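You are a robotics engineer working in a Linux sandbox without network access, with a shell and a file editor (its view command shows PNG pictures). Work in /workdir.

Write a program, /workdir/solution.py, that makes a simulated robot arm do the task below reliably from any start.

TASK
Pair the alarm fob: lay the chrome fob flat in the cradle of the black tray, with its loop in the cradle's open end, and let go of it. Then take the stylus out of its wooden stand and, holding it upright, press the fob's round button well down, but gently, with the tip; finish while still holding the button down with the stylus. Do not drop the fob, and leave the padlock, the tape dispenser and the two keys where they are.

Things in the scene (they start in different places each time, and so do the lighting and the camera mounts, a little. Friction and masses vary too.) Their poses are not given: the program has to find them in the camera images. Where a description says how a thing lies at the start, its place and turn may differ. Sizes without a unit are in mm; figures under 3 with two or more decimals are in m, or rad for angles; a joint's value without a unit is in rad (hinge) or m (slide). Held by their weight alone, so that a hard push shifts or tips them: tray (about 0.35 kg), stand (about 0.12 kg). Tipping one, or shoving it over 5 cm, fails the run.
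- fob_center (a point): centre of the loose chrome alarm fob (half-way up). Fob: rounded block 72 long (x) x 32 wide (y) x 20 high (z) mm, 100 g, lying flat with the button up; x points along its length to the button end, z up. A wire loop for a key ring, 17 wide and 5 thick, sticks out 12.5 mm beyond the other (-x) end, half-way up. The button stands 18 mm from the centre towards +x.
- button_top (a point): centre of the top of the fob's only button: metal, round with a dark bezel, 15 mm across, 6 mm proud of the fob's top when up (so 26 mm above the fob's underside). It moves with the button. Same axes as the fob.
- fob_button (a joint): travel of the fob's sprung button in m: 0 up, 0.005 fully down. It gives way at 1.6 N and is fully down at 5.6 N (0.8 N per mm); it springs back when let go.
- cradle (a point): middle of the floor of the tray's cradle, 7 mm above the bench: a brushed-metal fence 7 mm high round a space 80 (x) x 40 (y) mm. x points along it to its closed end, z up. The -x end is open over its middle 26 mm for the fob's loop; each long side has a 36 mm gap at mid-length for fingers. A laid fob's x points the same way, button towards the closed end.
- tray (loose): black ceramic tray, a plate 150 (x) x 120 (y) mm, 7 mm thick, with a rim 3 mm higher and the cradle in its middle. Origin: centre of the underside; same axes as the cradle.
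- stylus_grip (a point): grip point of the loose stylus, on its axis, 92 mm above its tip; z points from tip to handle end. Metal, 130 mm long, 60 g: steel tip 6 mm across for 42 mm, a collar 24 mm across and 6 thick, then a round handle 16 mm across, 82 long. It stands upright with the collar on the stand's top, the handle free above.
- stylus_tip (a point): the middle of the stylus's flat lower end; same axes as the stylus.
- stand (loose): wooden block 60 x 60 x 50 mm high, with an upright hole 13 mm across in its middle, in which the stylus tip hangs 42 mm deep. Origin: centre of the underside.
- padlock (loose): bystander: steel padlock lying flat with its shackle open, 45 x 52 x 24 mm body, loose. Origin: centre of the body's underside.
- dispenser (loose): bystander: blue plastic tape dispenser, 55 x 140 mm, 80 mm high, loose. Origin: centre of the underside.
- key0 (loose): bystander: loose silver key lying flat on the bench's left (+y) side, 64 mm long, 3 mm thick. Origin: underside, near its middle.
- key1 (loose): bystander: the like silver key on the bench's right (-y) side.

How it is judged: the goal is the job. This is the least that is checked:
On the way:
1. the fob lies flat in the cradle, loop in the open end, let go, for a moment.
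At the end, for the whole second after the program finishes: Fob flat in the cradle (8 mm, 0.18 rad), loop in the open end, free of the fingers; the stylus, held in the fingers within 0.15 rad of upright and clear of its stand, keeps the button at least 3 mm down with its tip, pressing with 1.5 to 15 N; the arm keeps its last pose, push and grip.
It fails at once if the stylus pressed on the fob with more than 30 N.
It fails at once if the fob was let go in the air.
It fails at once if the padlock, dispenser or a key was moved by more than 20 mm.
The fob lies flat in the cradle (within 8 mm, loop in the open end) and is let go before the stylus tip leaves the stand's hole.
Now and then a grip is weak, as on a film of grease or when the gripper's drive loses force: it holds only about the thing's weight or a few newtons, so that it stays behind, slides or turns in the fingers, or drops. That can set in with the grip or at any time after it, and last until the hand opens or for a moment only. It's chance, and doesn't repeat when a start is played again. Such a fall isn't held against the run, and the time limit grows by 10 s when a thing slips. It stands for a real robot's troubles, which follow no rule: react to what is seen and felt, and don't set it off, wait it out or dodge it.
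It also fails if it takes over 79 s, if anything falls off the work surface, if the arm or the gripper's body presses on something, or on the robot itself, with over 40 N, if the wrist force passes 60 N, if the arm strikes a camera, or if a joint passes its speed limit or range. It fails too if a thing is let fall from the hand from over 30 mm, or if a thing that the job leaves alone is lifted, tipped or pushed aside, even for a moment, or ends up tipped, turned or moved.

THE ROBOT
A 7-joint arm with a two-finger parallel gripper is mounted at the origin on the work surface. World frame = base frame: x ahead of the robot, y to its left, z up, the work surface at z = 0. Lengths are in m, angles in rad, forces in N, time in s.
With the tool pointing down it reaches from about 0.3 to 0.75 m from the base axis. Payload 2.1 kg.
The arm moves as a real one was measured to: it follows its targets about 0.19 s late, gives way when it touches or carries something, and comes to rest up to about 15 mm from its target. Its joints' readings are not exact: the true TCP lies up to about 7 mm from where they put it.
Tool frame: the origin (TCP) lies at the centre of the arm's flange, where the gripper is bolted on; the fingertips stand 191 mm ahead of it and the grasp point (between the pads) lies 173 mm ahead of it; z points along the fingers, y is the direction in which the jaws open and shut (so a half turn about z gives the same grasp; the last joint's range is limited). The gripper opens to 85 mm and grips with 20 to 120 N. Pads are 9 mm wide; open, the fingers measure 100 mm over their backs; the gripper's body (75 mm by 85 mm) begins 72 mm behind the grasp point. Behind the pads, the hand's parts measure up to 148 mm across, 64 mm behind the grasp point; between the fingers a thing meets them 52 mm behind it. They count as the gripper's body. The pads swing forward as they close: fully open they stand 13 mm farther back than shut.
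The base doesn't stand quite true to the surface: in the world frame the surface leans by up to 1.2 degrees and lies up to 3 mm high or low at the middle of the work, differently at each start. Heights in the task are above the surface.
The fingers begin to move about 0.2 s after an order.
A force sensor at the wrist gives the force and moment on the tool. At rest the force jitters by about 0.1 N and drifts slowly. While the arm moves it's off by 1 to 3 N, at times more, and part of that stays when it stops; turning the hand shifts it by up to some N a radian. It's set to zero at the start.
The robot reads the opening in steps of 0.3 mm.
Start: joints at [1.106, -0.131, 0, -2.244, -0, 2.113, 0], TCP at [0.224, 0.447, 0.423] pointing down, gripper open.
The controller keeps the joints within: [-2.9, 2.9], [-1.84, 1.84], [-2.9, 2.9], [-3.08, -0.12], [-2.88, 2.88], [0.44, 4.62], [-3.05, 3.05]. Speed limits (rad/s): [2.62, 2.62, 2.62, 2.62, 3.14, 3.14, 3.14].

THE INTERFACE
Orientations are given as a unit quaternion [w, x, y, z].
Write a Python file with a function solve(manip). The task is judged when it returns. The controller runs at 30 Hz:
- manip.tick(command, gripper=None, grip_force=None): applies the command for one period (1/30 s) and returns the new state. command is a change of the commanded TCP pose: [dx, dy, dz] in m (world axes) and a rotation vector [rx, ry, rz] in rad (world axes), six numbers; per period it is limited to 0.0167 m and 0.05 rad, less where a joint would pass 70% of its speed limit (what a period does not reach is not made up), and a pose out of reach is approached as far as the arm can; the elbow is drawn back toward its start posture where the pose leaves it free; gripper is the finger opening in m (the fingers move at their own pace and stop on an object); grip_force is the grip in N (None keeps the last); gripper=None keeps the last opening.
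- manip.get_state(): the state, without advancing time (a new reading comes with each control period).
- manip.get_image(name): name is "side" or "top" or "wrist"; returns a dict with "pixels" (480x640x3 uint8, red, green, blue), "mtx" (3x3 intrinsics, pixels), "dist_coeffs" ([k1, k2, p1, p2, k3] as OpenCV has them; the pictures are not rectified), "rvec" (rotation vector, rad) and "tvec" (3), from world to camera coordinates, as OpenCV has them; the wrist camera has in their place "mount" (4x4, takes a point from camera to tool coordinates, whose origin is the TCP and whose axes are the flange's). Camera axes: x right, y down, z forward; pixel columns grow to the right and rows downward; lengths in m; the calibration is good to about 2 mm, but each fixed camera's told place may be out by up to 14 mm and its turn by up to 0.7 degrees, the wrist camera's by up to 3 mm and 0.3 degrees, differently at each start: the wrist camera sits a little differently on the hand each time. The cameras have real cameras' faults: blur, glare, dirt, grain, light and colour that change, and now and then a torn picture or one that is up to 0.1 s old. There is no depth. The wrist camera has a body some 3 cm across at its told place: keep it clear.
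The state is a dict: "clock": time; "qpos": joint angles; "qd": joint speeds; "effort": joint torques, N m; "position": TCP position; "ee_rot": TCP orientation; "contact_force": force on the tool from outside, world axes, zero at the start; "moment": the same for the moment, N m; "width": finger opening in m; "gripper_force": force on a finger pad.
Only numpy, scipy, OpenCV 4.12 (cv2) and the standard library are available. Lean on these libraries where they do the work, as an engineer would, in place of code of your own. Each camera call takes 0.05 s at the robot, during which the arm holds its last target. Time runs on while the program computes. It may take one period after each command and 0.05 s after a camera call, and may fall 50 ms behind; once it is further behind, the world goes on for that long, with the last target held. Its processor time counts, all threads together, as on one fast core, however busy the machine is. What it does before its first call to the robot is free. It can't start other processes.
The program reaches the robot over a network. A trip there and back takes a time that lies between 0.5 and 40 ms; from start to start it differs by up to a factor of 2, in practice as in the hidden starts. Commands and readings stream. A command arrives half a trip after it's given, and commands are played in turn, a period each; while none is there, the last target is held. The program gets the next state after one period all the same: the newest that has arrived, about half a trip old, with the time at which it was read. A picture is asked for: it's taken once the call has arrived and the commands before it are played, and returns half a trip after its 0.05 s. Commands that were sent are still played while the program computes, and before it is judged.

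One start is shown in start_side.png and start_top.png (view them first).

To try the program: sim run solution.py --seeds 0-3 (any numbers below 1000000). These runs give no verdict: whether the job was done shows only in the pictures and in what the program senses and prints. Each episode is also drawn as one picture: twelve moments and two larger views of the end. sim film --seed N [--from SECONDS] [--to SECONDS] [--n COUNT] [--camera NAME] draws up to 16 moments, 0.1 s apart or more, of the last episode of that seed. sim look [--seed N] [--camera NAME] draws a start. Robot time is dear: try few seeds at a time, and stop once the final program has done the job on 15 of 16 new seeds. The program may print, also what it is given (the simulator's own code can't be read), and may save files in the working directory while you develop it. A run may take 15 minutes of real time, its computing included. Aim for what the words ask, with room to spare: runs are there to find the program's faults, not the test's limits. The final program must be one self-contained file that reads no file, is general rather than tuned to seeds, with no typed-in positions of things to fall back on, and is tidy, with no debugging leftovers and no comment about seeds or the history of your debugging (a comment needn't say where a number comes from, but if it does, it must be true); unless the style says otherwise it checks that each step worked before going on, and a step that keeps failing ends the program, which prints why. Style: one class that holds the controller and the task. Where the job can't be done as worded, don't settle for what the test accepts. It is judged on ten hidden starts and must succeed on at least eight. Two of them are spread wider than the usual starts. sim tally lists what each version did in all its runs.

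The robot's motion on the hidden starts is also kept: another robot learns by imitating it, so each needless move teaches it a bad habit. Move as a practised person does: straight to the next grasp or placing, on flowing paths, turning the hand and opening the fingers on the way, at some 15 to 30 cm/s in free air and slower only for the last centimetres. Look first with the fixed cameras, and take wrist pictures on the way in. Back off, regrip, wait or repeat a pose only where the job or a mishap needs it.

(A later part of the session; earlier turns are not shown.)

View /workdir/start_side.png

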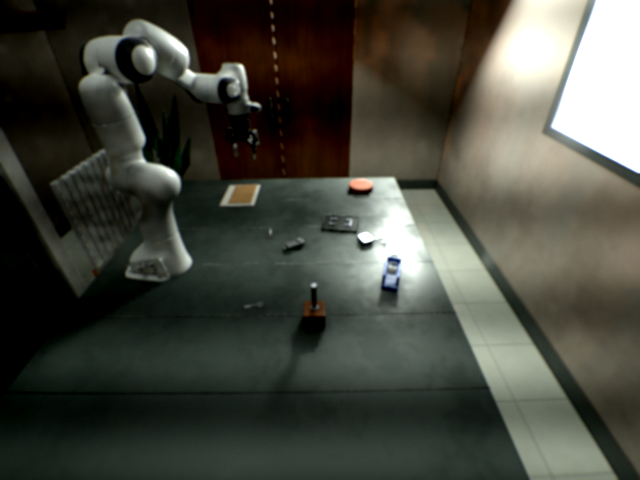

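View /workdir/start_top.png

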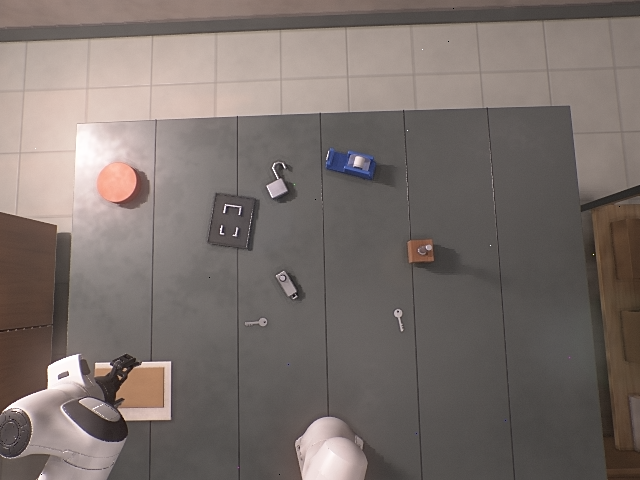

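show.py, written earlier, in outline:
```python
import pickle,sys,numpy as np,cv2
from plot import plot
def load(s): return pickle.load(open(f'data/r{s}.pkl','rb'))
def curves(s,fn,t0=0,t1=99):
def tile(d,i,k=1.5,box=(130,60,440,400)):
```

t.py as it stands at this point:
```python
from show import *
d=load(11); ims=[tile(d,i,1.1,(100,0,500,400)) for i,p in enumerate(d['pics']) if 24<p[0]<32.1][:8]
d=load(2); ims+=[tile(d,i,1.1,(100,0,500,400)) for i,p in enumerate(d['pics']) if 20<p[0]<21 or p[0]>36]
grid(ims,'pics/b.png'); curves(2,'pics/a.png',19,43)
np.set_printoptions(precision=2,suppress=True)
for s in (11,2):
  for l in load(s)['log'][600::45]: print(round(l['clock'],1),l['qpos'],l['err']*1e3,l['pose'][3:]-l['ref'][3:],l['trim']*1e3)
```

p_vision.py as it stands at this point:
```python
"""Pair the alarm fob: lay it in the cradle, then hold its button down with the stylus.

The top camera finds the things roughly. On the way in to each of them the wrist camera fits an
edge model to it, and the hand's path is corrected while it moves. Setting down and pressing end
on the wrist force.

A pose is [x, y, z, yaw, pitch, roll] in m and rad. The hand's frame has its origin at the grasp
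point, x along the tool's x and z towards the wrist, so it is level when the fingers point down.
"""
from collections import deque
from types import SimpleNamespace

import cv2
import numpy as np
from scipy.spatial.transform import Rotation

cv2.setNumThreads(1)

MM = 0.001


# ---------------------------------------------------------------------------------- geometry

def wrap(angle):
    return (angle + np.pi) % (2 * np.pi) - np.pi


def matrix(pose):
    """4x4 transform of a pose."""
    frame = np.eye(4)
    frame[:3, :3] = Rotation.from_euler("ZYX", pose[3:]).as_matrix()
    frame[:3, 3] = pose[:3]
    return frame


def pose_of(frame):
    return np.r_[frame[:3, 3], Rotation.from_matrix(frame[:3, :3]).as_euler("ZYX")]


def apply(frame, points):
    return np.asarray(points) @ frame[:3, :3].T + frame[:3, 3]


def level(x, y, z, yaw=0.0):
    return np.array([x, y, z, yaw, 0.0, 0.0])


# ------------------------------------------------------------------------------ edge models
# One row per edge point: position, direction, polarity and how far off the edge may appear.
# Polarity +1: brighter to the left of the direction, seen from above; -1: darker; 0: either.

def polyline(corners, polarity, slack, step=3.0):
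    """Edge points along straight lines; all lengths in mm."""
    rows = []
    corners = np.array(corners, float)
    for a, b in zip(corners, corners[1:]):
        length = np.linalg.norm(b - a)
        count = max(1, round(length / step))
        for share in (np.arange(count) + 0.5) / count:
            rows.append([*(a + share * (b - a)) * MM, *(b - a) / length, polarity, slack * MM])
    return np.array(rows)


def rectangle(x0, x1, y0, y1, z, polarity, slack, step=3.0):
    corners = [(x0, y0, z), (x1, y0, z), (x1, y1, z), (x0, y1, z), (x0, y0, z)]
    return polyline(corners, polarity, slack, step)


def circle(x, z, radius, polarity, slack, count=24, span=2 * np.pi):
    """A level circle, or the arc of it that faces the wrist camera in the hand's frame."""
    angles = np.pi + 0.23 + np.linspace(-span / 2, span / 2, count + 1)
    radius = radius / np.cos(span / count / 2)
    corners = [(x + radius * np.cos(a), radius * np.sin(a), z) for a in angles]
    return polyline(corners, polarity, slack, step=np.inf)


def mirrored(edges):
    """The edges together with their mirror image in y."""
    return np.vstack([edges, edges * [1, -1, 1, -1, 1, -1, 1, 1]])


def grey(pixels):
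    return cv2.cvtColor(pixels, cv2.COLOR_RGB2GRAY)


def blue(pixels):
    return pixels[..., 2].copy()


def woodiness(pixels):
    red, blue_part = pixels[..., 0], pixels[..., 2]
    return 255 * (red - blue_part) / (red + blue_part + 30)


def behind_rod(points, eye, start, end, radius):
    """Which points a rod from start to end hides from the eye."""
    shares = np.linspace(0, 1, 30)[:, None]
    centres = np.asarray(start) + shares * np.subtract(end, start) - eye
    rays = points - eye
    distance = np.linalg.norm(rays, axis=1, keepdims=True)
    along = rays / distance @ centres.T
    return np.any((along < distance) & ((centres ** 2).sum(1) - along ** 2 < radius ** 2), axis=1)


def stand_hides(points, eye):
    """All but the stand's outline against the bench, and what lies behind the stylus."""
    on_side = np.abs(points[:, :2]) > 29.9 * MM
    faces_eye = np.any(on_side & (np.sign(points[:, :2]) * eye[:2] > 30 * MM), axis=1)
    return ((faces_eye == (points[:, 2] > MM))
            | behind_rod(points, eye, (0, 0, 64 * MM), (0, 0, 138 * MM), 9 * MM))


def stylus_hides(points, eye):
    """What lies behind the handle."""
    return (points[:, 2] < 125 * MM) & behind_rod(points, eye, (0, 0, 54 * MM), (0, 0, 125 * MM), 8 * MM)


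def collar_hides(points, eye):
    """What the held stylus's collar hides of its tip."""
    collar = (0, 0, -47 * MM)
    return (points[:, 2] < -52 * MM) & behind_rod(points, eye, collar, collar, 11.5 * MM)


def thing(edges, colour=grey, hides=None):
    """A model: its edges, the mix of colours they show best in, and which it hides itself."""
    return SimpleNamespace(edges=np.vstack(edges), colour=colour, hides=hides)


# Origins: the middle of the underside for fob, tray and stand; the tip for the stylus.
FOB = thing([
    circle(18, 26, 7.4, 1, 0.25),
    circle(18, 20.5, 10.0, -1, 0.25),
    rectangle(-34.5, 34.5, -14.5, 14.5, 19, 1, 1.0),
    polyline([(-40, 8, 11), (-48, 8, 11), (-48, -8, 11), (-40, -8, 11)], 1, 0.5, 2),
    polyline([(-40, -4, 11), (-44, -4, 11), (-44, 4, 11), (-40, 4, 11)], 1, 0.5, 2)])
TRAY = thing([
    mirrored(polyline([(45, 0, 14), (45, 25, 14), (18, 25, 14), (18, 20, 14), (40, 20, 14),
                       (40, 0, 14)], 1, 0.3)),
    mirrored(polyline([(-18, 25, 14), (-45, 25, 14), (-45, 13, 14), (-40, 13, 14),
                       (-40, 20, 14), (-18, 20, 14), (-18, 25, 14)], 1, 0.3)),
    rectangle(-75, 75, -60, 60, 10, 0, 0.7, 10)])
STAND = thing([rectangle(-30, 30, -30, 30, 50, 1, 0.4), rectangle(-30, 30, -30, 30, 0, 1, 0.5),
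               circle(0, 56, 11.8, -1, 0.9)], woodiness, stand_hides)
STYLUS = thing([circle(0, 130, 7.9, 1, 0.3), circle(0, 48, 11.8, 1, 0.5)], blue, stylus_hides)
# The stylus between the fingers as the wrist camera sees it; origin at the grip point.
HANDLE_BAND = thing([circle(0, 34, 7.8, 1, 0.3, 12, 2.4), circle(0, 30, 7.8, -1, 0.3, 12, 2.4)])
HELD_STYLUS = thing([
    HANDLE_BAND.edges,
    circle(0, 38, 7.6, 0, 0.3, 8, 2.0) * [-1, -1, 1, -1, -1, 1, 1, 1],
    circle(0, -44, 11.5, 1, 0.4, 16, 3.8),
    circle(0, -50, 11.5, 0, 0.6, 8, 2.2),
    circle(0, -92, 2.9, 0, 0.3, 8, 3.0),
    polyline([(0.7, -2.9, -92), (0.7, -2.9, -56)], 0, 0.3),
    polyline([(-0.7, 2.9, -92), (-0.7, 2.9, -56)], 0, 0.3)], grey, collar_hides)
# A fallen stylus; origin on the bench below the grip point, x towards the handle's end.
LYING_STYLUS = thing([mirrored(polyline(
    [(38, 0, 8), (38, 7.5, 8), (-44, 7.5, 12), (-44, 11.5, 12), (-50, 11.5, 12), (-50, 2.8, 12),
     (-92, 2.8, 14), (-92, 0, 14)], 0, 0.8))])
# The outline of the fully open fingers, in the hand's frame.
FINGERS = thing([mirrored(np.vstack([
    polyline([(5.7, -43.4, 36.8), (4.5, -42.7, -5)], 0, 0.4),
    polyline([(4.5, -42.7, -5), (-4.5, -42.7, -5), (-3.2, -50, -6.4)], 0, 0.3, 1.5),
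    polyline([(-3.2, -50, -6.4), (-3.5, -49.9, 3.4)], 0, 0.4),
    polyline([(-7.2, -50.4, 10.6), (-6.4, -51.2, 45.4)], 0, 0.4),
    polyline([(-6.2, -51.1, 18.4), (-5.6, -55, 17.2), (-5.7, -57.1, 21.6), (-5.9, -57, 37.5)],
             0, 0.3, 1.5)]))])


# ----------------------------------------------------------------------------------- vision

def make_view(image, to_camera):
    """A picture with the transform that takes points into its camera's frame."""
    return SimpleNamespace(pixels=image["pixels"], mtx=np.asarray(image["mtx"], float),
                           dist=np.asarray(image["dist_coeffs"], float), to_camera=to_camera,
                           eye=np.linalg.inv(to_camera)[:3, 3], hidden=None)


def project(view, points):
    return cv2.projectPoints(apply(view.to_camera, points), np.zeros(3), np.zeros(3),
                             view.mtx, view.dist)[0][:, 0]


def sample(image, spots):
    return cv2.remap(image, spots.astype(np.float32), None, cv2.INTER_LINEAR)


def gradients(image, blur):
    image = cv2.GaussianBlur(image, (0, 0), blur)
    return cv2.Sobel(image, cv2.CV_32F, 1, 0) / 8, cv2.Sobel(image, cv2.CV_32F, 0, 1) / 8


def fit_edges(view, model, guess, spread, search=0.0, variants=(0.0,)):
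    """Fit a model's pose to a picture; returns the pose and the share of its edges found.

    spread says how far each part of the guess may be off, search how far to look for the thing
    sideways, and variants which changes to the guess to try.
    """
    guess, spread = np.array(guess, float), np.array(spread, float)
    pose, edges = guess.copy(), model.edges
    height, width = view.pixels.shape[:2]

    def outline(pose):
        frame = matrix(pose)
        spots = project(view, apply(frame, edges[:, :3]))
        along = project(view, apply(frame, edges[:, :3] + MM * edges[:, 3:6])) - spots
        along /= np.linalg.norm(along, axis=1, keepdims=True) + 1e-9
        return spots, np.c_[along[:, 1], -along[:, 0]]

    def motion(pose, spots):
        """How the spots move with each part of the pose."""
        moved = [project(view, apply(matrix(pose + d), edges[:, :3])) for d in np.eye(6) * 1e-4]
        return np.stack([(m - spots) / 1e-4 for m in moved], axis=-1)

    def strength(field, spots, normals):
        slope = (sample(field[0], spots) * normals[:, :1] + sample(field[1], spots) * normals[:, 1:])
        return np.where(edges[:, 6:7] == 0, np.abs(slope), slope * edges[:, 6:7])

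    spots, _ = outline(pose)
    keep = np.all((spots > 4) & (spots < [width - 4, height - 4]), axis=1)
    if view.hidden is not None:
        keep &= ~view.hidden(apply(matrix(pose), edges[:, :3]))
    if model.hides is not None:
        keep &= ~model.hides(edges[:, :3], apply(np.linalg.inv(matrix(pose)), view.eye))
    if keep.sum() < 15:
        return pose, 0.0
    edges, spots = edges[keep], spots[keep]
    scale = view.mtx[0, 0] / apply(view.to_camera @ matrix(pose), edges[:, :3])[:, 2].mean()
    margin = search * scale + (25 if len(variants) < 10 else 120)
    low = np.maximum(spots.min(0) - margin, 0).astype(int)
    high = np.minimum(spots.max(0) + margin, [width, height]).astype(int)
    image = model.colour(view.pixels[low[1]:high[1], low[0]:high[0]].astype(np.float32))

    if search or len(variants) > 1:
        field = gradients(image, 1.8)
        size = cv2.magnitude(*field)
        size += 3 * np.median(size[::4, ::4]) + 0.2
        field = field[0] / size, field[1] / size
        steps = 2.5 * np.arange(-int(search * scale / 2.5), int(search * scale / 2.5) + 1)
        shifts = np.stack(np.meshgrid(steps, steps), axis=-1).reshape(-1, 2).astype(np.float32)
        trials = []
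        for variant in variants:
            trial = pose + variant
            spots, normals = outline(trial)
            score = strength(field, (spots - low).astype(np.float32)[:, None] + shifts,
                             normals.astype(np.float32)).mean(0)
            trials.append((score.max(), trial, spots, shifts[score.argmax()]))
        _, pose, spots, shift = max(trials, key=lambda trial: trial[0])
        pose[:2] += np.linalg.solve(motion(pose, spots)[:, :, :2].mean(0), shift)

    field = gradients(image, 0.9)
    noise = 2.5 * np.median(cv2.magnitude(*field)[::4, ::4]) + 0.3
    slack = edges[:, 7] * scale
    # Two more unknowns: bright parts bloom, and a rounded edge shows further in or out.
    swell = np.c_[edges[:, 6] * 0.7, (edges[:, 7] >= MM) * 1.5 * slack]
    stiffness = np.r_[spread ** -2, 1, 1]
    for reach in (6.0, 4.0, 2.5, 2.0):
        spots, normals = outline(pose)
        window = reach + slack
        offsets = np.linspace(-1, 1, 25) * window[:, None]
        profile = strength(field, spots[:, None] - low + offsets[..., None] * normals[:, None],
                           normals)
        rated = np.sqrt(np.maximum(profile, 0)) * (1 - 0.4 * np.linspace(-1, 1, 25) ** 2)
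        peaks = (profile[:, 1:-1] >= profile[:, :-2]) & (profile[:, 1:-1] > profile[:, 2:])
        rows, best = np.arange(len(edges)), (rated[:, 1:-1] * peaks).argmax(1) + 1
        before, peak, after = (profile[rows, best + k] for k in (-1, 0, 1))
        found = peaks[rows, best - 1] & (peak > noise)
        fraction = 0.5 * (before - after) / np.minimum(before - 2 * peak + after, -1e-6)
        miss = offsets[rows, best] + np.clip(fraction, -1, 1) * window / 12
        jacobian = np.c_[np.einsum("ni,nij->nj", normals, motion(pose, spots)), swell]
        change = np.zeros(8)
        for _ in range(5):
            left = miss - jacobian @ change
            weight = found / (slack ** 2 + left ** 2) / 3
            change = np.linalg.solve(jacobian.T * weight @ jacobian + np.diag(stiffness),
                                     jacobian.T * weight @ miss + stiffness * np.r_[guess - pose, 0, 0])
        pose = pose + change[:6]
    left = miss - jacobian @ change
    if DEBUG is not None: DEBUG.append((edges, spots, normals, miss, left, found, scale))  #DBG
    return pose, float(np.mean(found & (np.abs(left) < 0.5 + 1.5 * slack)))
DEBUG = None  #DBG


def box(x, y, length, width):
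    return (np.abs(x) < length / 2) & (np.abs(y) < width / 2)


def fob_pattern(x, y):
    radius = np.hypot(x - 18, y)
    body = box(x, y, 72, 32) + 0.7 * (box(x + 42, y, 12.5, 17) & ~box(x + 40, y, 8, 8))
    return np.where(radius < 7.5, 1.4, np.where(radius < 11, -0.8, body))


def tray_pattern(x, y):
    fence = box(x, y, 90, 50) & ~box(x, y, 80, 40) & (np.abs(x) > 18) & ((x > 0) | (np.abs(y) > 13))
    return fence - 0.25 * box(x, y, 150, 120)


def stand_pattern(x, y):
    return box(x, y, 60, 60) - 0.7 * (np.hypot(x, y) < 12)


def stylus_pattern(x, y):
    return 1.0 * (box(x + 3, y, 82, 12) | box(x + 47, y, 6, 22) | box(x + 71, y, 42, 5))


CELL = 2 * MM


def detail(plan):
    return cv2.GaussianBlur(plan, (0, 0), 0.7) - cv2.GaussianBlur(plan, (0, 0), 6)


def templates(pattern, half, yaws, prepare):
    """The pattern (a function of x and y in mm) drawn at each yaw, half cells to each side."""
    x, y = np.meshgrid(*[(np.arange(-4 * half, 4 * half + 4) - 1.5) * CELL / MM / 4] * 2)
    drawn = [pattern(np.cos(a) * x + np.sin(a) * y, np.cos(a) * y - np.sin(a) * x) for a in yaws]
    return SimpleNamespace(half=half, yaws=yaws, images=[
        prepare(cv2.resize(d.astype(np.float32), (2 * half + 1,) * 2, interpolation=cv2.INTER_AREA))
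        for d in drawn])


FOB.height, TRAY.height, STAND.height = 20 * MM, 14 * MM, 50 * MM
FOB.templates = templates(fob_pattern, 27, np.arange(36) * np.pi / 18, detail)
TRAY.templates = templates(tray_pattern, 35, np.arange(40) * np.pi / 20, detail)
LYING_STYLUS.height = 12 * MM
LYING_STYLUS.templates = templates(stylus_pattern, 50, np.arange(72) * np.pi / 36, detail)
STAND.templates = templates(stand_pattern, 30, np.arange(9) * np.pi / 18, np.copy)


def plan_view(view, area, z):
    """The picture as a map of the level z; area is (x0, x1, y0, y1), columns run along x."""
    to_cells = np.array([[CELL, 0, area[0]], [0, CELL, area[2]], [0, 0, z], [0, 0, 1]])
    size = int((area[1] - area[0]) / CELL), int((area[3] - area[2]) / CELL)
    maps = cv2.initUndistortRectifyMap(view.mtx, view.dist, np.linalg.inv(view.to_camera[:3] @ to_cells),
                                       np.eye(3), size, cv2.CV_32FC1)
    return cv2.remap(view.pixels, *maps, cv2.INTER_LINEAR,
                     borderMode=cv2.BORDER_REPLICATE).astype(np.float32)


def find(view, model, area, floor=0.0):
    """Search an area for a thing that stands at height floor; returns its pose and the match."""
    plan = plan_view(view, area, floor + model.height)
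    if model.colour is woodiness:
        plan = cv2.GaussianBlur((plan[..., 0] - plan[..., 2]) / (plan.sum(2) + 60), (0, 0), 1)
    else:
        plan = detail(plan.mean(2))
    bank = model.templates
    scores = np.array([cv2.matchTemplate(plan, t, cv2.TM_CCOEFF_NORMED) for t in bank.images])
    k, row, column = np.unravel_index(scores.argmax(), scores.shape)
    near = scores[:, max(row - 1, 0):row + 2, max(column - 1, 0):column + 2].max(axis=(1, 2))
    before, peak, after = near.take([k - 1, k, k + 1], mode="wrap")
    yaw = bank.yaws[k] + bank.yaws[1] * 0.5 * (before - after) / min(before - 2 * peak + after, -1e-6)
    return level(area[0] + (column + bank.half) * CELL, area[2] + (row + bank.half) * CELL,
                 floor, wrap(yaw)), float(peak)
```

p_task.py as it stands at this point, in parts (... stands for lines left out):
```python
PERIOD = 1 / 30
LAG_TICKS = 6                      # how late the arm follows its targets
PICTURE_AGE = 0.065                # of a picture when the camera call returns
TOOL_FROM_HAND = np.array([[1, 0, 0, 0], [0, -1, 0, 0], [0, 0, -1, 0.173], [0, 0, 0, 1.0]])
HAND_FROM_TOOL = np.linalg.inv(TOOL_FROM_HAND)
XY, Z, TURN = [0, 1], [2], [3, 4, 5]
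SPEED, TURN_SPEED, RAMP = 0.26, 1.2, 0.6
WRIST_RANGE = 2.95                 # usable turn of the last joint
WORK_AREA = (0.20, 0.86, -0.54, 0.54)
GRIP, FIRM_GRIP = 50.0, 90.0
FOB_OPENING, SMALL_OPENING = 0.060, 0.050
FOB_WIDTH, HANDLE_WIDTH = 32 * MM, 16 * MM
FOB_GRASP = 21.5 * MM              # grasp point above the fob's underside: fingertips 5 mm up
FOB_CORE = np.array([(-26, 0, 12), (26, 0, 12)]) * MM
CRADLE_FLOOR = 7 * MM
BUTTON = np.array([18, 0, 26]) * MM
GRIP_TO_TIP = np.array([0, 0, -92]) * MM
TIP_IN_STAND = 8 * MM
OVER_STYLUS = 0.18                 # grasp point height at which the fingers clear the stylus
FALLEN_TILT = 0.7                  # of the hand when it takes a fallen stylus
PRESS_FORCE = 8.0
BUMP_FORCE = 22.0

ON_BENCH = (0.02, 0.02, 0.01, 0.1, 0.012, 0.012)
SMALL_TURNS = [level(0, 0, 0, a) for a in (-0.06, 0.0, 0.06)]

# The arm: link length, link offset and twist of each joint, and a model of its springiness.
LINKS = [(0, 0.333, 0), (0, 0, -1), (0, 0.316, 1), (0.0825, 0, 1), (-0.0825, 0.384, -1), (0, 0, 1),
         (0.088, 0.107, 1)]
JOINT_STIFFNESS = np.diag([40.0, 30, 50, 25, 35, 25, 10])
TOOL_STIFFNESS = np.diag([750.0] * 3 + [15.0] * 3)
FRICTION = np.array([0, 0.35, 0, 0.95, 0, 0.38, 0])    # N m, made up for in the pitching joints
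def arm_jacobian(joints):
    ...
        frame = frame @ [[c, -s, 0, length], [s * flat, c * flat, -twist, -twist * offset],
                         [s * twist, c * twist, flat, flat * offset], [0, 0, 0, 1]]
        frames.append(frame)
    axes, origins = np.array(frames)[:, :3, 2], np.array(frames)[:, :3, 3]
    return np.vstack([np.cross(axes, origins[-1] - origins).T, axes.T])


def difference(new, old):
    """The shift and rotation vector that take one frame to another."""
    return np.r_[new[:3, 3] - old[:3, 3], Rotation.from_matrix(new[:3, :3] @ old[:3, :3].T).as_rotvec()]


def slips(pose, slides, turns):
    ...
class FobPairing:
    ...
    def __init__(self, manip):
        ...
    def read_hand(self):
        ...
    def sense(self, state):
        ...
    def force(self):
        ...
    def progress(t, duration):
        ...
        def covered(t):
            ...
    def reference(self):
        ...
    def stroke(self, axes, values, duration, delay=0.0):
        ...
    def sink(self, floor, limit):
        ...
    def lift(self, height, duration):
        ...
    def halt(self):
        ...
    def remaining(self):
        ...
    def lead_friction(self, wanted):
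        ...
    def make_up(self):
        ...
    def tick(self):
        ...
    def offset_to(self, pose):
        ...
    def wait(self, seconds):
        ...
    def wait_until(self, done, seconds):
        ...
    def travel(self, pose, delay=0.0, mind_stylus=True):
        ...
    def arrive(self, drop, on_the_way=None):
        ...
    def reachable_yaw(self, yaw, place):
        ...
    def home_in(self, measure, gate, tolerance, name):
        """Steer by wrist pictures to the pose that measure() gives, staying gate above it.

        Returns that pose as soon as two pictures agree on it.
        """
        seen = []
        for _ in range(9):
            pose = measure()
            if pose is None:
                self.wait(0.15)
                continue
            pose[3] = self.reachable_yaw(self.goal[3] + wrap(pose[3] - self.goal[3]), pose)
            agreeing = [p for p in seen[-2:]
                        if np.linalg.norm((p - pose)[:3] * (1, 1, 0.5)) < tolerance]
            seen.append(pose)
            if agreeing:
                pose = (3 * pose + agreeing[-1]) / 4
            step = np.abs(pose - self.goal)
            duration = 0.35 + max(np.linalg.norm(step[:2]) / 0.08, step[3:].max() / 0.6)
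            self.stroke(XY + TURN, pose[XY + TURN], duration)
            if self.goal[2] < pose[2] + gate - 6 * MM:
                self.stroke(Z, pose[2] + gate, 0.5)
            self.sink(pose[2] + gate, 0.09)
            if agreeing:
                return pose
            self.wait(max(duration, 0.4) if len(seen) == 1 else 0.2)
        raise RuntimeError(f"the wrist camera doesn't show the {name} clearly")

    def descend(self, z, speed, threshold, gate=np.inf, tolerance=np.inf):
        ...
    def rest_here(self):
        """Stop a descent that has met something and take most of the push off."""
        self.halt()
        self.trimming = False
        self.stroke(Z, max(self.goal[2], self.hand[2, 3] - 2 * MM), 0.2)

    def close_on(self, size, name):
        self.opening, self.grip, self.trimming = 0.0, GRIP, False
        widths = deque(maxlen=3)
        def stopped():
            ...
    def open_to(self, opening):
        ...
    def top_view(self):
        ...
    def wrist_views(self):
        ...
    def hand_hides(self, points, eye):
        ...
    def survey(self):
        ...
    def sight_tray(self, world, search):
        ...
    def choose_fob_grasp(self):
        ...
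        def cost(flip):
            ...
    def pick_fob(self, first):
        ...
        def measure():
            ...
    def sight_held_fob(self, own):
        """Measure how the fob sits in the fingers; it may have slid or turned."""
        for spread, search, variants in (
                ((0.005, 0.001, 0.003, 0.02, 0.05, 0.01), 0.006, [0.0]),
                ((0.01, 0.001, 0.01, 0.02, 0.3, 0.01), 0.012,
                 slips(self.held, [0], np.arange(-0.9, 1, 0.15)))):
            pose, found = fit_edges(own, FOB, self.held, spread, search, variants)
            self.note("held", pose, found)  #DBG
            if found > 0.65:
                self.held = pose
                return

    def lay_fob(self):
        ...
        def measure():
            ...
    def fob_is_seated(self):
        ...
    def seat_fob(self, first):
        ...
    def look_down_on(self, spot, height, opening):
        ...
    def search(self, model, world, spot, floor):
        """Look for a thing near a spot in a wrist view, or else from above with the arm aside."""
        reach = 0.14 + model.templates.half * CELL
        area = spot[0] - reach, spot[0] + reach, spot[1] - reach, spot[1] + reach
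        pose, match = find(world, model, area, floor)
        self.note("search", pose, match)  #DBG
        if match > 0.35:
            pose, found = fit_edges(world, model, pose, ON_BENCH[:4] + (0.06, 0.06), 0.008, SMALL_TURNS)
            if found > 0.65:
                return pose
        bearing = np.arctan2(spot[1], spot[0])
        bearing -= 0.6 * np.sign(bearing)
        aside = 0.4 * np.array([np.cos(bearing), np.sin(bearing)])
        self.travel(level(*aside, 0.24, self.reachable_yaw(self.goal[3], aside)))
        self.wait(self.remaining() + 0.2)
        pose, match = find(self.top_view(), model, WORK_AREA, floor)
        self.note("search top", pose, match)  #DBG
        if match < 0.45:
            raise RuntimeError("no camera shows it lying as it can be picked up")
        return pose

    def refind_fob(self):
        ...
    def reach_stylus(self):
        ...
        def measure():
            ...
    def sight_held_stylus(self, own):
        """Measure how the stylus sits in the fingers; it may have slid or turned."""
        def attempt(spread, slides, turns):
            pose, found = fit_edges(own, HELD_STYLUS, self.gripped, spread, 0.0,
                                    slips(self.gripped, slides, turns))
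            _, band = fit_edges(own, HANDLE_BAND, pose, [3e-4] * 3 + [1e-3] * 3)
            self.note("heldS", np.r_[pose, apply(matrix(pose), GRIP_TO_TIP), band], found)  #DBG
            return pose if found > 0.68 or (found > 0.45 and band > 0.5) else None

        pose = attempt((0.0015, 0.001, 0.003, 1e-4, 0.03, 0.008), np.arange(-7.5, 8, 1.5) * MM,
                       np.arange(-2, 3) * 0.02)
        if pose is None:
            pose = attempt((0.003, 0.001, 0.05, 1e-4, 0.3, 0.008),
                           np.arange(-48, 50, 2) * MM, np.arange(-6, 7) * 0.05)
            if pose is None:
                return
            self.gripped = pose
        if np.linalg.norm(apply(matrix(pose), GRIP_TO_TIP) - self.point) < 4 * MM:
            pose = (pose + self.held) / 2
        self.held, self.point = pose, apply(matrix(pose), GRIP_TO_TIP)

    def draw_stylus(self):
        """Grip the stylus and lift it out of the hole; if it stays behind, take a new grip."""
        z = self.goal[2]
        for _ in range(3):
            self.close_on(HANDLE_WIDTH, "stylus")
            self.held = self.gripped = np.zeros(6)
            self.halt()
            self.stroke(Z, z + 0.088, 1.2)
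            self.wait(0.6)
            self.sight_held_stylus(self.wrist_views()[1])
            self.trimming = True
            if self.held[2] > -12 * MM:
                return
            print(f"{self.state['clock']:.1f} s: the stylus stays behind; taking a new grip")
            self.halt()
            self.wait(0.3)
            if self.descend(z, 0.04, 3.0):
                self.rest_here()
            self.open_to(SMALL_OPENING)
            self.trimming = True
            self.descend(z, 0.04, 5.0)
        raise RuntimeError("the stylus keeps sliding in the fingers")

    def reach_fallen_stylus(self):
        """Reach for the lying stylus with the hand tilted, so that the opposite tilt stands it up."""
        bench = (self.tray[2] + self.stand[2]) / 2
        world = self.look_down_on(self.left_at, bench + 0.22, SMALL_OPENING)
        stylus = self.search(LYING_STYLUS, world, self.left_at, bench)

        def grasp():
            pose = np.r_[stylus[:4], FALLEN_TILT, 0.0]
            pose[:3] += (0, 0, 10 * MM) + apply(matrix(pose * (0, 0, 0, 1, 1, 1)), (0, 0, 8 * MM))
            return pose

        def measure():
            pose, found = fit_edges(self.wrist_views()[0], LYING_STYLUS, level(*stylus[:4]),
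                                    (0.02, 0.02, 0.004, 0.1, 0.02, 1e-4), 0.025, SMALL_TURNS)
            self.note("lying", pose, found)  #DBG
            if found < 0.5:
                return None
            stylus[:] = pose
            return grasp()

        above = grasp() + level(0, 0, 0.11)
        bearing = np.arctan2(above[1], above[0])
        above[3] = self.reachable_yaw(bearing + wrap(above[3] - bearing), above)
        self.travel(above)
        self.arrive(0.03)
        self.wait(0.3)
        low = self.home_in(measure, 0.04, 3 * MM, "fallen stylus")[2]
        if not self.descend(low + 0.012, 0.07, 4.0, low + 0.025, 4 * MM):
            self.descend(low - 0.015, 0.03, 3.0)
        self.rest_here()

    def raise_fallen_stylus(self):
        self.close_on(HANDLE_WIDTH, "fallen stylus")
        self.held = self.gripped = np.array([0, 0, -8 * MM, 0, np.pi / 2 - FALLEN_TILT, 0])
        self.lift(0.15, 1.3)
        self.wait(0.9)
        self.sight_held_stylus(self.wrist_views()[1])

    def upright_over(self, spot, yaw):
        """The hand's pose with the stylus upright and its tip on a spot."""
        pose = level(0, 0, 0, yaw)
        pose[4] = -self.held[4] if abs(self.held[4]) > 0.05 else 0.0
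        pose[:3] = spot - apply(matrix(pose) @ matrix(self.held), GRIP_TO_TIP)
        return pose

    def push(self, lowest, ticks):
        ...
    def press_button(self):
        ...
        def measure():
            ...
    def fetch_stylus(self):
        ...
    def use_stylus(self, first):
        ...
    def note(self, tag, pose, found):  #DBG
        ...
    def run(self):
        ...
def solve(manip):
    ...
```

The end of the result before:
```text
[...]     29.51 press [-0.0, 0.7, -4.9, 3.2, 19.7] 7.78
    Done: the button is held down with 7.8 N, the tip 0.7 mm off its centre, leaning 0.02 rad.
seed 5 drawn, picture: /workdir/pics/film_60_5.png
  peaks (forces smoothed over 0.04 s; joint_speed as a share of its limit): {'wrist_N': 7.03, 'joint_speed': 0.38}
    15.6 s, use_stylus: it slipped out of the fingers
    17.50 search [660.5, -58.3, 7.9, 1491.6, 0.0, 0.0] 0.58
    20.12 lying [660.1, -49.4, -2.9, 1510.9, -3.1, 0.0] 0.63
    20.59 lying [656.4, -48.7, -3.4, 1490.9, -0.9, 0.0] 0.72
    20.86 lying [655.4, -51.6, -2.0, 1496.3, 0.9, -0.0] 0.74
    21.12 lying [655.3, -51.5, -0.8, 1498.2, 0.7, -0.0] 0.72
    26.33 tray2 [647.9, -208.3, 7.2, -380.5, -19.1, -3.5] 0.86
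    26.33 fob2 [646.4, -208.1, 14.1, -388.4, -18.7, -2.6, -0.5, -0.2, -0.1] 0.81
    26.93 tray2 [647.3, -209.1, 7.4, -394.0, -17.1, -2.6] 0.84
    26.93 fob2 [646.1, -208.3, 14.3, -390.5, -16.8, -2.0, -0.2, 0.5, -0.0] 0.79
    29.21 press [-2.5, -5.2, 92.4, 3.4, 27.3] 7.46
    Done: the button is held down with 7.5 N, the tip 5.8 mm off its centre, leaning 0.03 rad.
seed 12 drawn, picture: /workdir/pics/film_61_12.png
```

```bash
cd /workdir; cat > t.py <<'E'
from show import *
d=load(12); grid([tile(d,i,1.1,(100,0,500,470)) for i,p in enumerate(d['pics']) if p[0]>21][:4],'pics/b.png')
print([(f['name'],np.round(f['r'][0]*1e3).tolist(),round(f['r'][1],2)) for f in d['fits'] if f['name'][0]=='H'][2:])
E
python3 t.py
```

View /workdir/pics/b.png

View /workdir/pics/film_61_12.png

```text
[('HELD_STYLUS', [4.0, -0.0, -2.0, 0.0, 835.0, -2.0], 0.38), ('HANDLE_BAND', [4.0, -0.0, -2.0, -0.0, 835.0, -2.0], 0.08), ('HELD_STYLUS', [-12.0, -2.0, -96.0, 0.0, 977.0, -7.0], 0.46), ('HANDLE_BAND', [-12.0, -2.0, -96.0, 0.0, 977.0, -7.0], 0.42), ('HELD_STYLUS', [2.0, -0.0, -4.0, 0.0, 828.0, -2.0], 0.14), ('HANDLE_BAND', [2.0, -0.0, -4.0, 0.0, 828.0, -2.0], 0.12), ('HELD_STYLUS', [-7.0, -1.0, -98.0, 0.0, 1265.0, -3.0], 0.13), ('HANDLE_BAND', [-7.0, -1.0, -98.0, 0.0, 1265.0, -3.0], 0.38), ('HELD_STYLUS', [0.0, 0.0, -5.0, 0.0, 889.0, -0.0], 0.2), ('HANDLE_BAND', [0.0, 0.0, -5.0, 0.0, 889.0, -0.0], 0.04), ('HELD_STYLUS', [-15.0, -2.0, -79.0, 0.0, 1428.0, -2.0], 0.24), ('HANDLE_BAND', [-15.0, -2.0, -79.0, -0.0, 1428.0, -2.0], 0.33), ('HELD_STYLUS', [0.0, -1.0, -5.0, 0.0, 895.0, -4.0], 0.18), ('HANDLE_BAND', [0.0, -1.0, -5.0, 0.0, 895.0, -4.0], 0.08), ('HELD_STYLUS', [-3.0, -1.0, -108.0, 0.0, 1313.0, -4.0], 0.18), ('HANDLE_BAND', [-3.0, -1.0, -108.0, -0.0, 1313.0, -4.0], 0.38), ('HELD_STYLUS', [2.0, -1.0, -3.0, 0.0, 851.0, -3.0], 0.26), ('HANDLE_BAND', [2.0, -1.0, -3.0, 0.0, 851.0, -3.0], 0.12), ('HELD_STYLUS', [-24.0, -1.0, -56.0, 0.0, 1222.0, -2.0], 0.21), ('HANDLE_BAND', [-24.0, -1.0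, -56.0, -0.0, 1222.0, -2.0], 0.5)]
```

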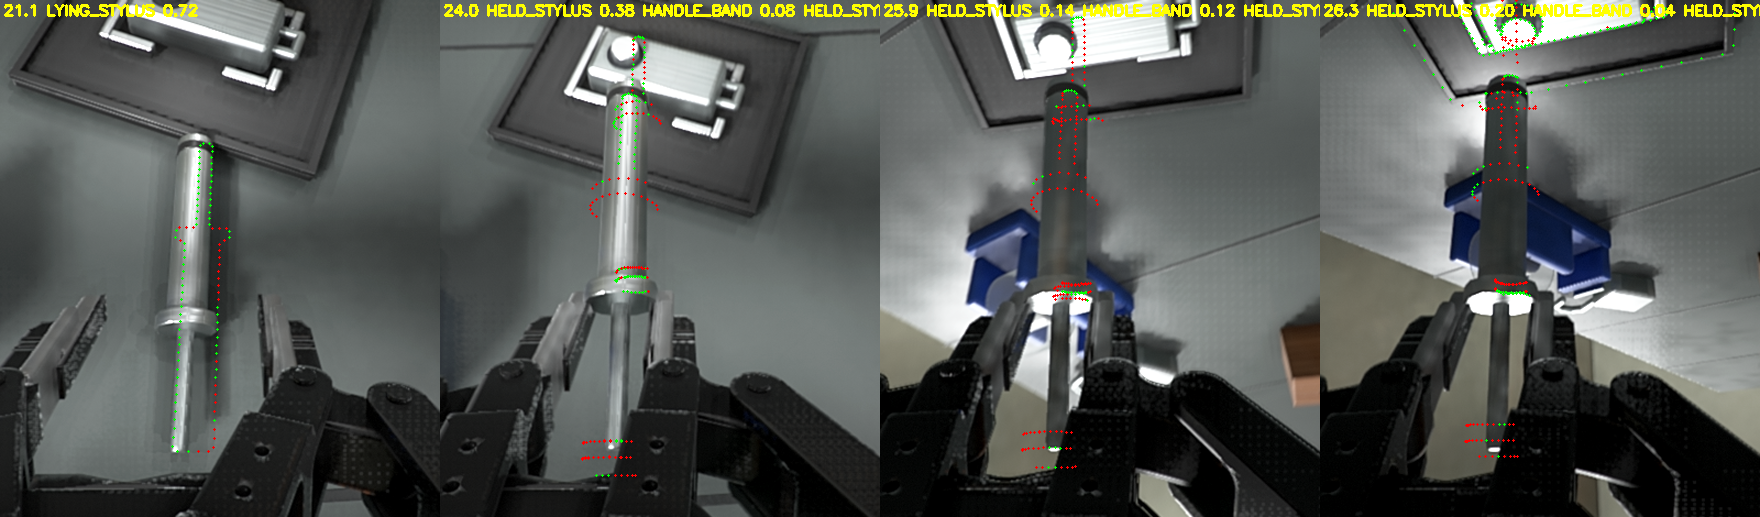

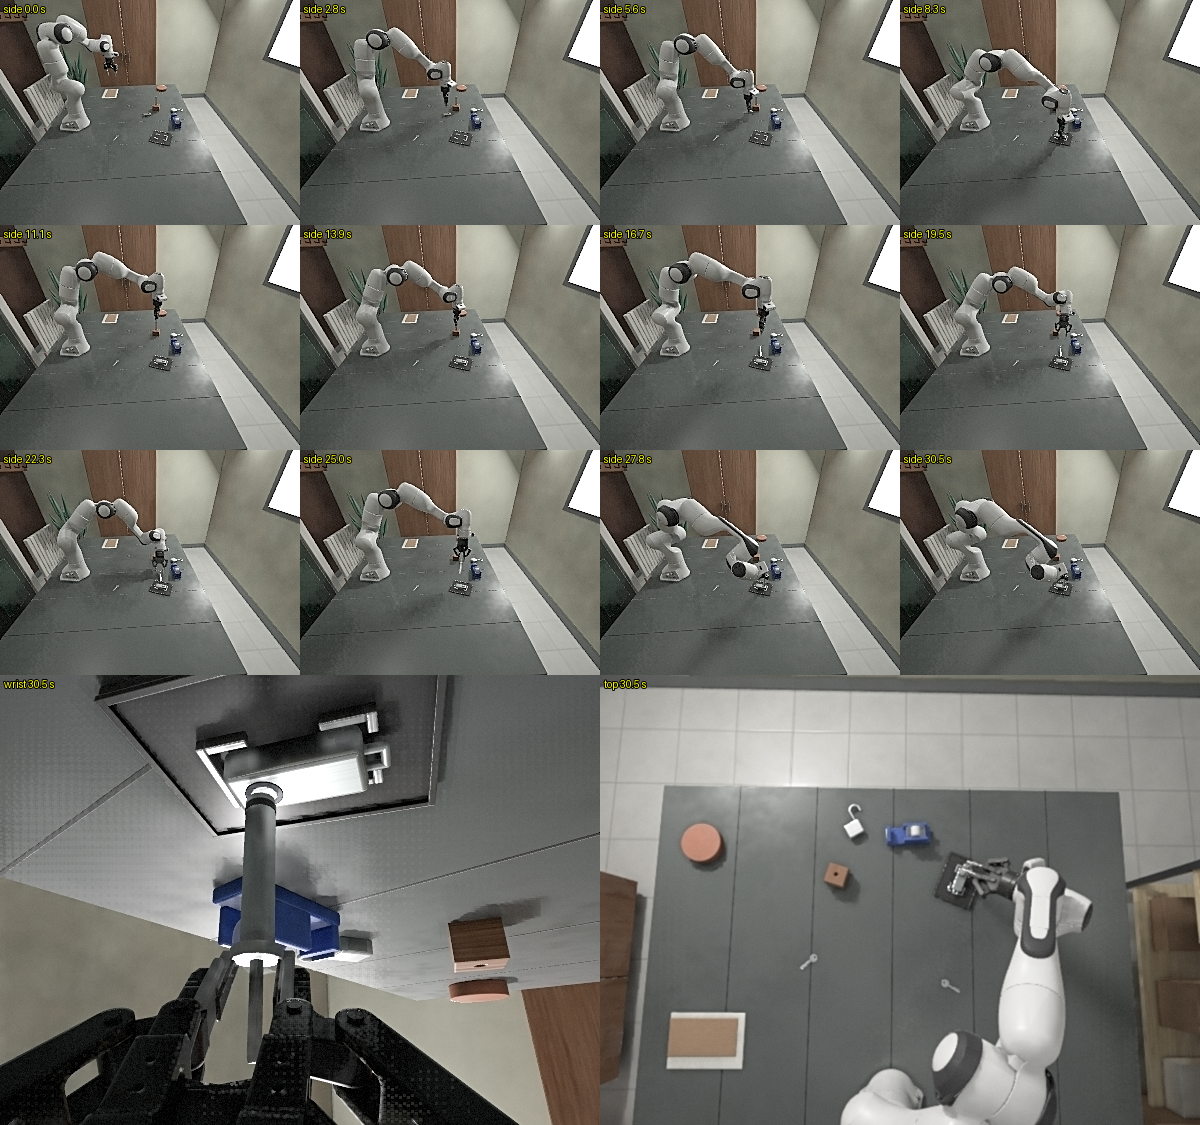

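```bash
cd /workdir; cp data/r12.pkl data/d12.pkl; cp data/r5.pkl data/d5.pkl; cp data/r11.pkl data/d111.pkl; python3 - <<'E'
s=open('p_vision.py').read()
a=s.index("# A fallen stylus"); b=s.index("# The outline of the fully")
s=s[:a]+'''# A fallen stylus; origin on the bench below its middle, x towards the handle's end.
LYING_STYLUS = thing([
    mirrored(polyline([(65, 0, 8), (65, 7.5, 8), (-17, 7.5, 12)], 0, 0.7, 4)),
    mirrored(polyline([(-17, 8, 12), (-17, 11.5, 12), (-23, 11.5, 12), (-23, 3.5, 12)], 0, 0.7, 1.5)),
    mirrored(polyline([(-23, 2.8, 12), (-65, 2.8, 14), (-65, 0, 14)], 0, 0.5, 4)),
    polyline([(57, -5, 15), (57, 5, 15)], 1, 0.5, 1.2),
    polyline([(61, 5, 15), (61, -5, 15)], 1, 0.5, 1.2)])
'''+s[b:]
s=s.replace("1.0 * (box(x + 3, y, 82, 12) | box(x + 47, y, 6, 22) | box(x + 71, y, 42, 5))","((box(x - 24, y, 82, 12) | box(x + 20, y, 6, 22) | box(x + 44, y, 42, 5))\n            - 1.5 * box(x - 59, y, 4, 16))").replace("stylus_pattern, 50","stylus_pattern, 38")
open('p_vision.py','w').write(s)
s=open('p_task.py').read()
s=s.replace('''        pose, match = find(world, model, area, floor)
        self.note("search", pose, match)  #DBG
        if match > 0.35:
            pose, found = fit_edges(world, model, pose, ON_BENCH[:4] + (0.06, 0.06), 0.008, SMALL_TURNS)
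            if found > 0.65:
                return pose
''','''        pose, found = fit_either_way(world, model, find(world, model, area, floor)[0], 0.01)
        self.note("search", pose, found)  #DBG
        if found > 0.72:
            return pose
''')
s=s.replace('''def difference(''','''def fit_either_way(view, model, guess, search):
    """Fit a thing that has fallen, trying it both ways round."""
    spread = (0.02, 0.02, 0.005, 0.1, 0.04, 0.04)
    return max((fit_edges(view, model, level(*guess[:3], guess[3] + turn), spread, search, SMALL_TURNS)
                for turn in (0, np.pi)), key=lambda fit: fit[1])


def difference(''')
a=s.index("        def grasp():"); b=s.index("        self.travel(above)")
s=s[:a]+'''        def grasp():
            pose = np.array([0, 0, 0, stylus[3], FALLEN_TILT, 0])
            grip_point = apply(matrix(level(*stylus[:4])), (27 * MM, 0, 10 * MM))
            pose[:3] = grip_point + apply(matrix(pose), (0, 0, FALLEN_REACH))
            return pose

        def measure():
            pose, found = fit_edges(self.wrist_views()[0], LYING_STYLUS, level(*stylus[:4]),
                                    (0.02, 0.02, 0.004, 0.1, 0.02, 1e-4), 0.025, SMALL_TURNS)
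            self.note("lying", pose, found)  #DBG
            if found < 0.65:
                return None
            stylus[:] = pose
            return grasp()

        above = grasp() + level(0, 0, 0.11)
        bearing = np.arctan2(above[1], above[0])
        above[3] = self.reachable_yaw(bearing + wrap(above[3] - bearing), above)
'''+s[b:]
s=s.replace("PRESS_FORCE = 8.0","FALLEN_REACH = 8 * MM              # how far ahead of the grasp point it then crosses the pads\nPRESS_FORCE = 8.0")
a=s.index("    def raise_fallen_stylus"); b=s.index("    def upright_over")
s=s[:a]+'''    def raise_fallen_stylus(self):
        z = self.goal[2]
        self.grip_stylus(np.array([0, 0, -FALLEN_REACH, 0, np.pi / 2 - FALLEN_TILT, 0]))
        self.lift(0.15, 1.4)
        self.wait(0.8)
        if not any(self.sight_held_stylus(self.wrist_views()[1]) for _ in range(2)):
            self.set_back(z)
            raise RuntimeError("the stylus doesn't sit in the fingers as it should")

'''+s[b:]
s=s.replace('''            self.close_on(HANDLE_WIDTH, "stylus")
            self.held = self.gripped = np.zeros(6)
''','''            self.grip_stylus(np.zeros(6))
''').replace('''            self.halt()
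            self.wait(0.3)
            if self.descend(z, 0.04, 3.0):
                self.rest_here()
            self.open_to(SMALL_OPENING)
            self.trimming = True
''','''            self.set_back(z)
''')
s=s.replace('''    def draw_stylus''','''    def grip_stylus(self, pose):
        self.close_on(HANDLE_WIDTH, "stylus")
        self.held = self.gripped = pose
        self.point = apply(matrix(pose), GRIP_TO_TIP)

    def set_back(self, z):
        """Break off a lift that began at height z, set the stylus down and let go."""
        self.halt()
        self.wait(0.4)
        if self.descend(z, 0.05, 3.0):
            self.rest_here()
        self.open_to(SMALL_OPENING)
        self.trimming = True

    def draw_stylus''')
s=s.replace('''            return pose if found > 0.68 or (found > 0.45 and band > 0.5) else None
''','''            across, _, along = apply(np.linalg.inv(matrix(pose)), np.zeros(3))
            between_pads = abs(across) < 14 * MM and -45 * MM < along < 60 * MM
            return pose if between_pads and (found > 0.68 or (found > 0.45 and band > 0.5)) else None
''').replace('''            if pose is None:
                return
''','''            if pose is None:
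                return False
''').replace('''self.held, self.point = pose, apply(matrix(pose), GRIP_TO_TIP)
''','''self.held, self.point = pose, apply(matrix(pose), GRIP_TO_TIP)
        return True
''').replace("it may have slid or turned.\"\"\"\n        def attempt","False if it can't be made out.\"\"\"\n        def attempt").replace("fingers; False if it can't","fingers; False if it can't")
open('p_task.py','w').write(s)
E
cat > t.py <<'E'
exec(open('p_vision.py').read()+open('p_task.py').read())
import pickle
np.set_printoptions(precision=1,suppress=True,linewidth=200)
for s in (0,11,18,2,12,5,111):
    d=pickle.load(open(f'data/d{s}.pkl','rb')); I=[f['pic'] for f in d['fits'] if f['name']=='LYING_STYLUS'] or [-1]
    for i in I:
        v=d['pics'][i][1][0]; c=d['pics'][i][2][-1][1]
        p,m=find(v,LYING_STYLUS,(c[0]-.22,c[0]+.22,c[1]-.22,c[1]+.22),0.0)
        print(s,p[:4]*1e3,round(m,2),[round(fit_edges(v,LYING_STYLUS,p+level(0,0,0,a),(.02,.02,.005,.1,.04,.04),.01,SMALL_TURNS)[1],2) for a in (0,np.pi)])
E
python3 t.py
```

```text
0 [  648.    -17.2     0.  -1425.1] 0.62 [1.0, 0.46]
11 [ 571.9 -110.6    0.  1043.9] 0.54 [0.73, 0.54]
18 [ 687.4  -85.4    0.  1652.3] 0.51 [0.63, 0.42]
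2 [  586.     18.6     0.  -1466.6] 0.77 [0.89, 0.73]
12 [  659.8   -85.1     0.  -1657.8] 0.8 [0.93, 0.52]
12 [  659.6   -82.6     0.  -1652.8] 0.67 [0.86, 0.61]
12 [  659.6   -82.1     0.  -1649.5] 0.67 [0.85, 0.53]
12 [  658.2   -83.1     0.  -1652.8] 0.67 [0.79, 0.57]
12 [ 764.6   96.5    0.  -435. ] 0.63 [0.1, 0.37]
5 [ 532.5  -18.8    0.  1140.5] 0.75 [0.88, 0.64]
5 [ 530.2  -15.5    0.  1136.5] 0.61 [0.78, 0.68]
5 [ 530.2  -15.9    0.  1131.1] 0.62 [0.93, 0.52]
5 [ 528.2  -16.8    0.  1132.5] 0.6 [0.89, 0.58]
111 [ 570.3 -115.6    0.  1295.7] 0.81 [0.89, 0.57]
111 [ 567.3 -114.8    0.  1297.8] 0.53 [0.78, 0.54]
111 [ 567.8 -113.1    0.  1297.5] 0.52 [0.81, 0.48]
```

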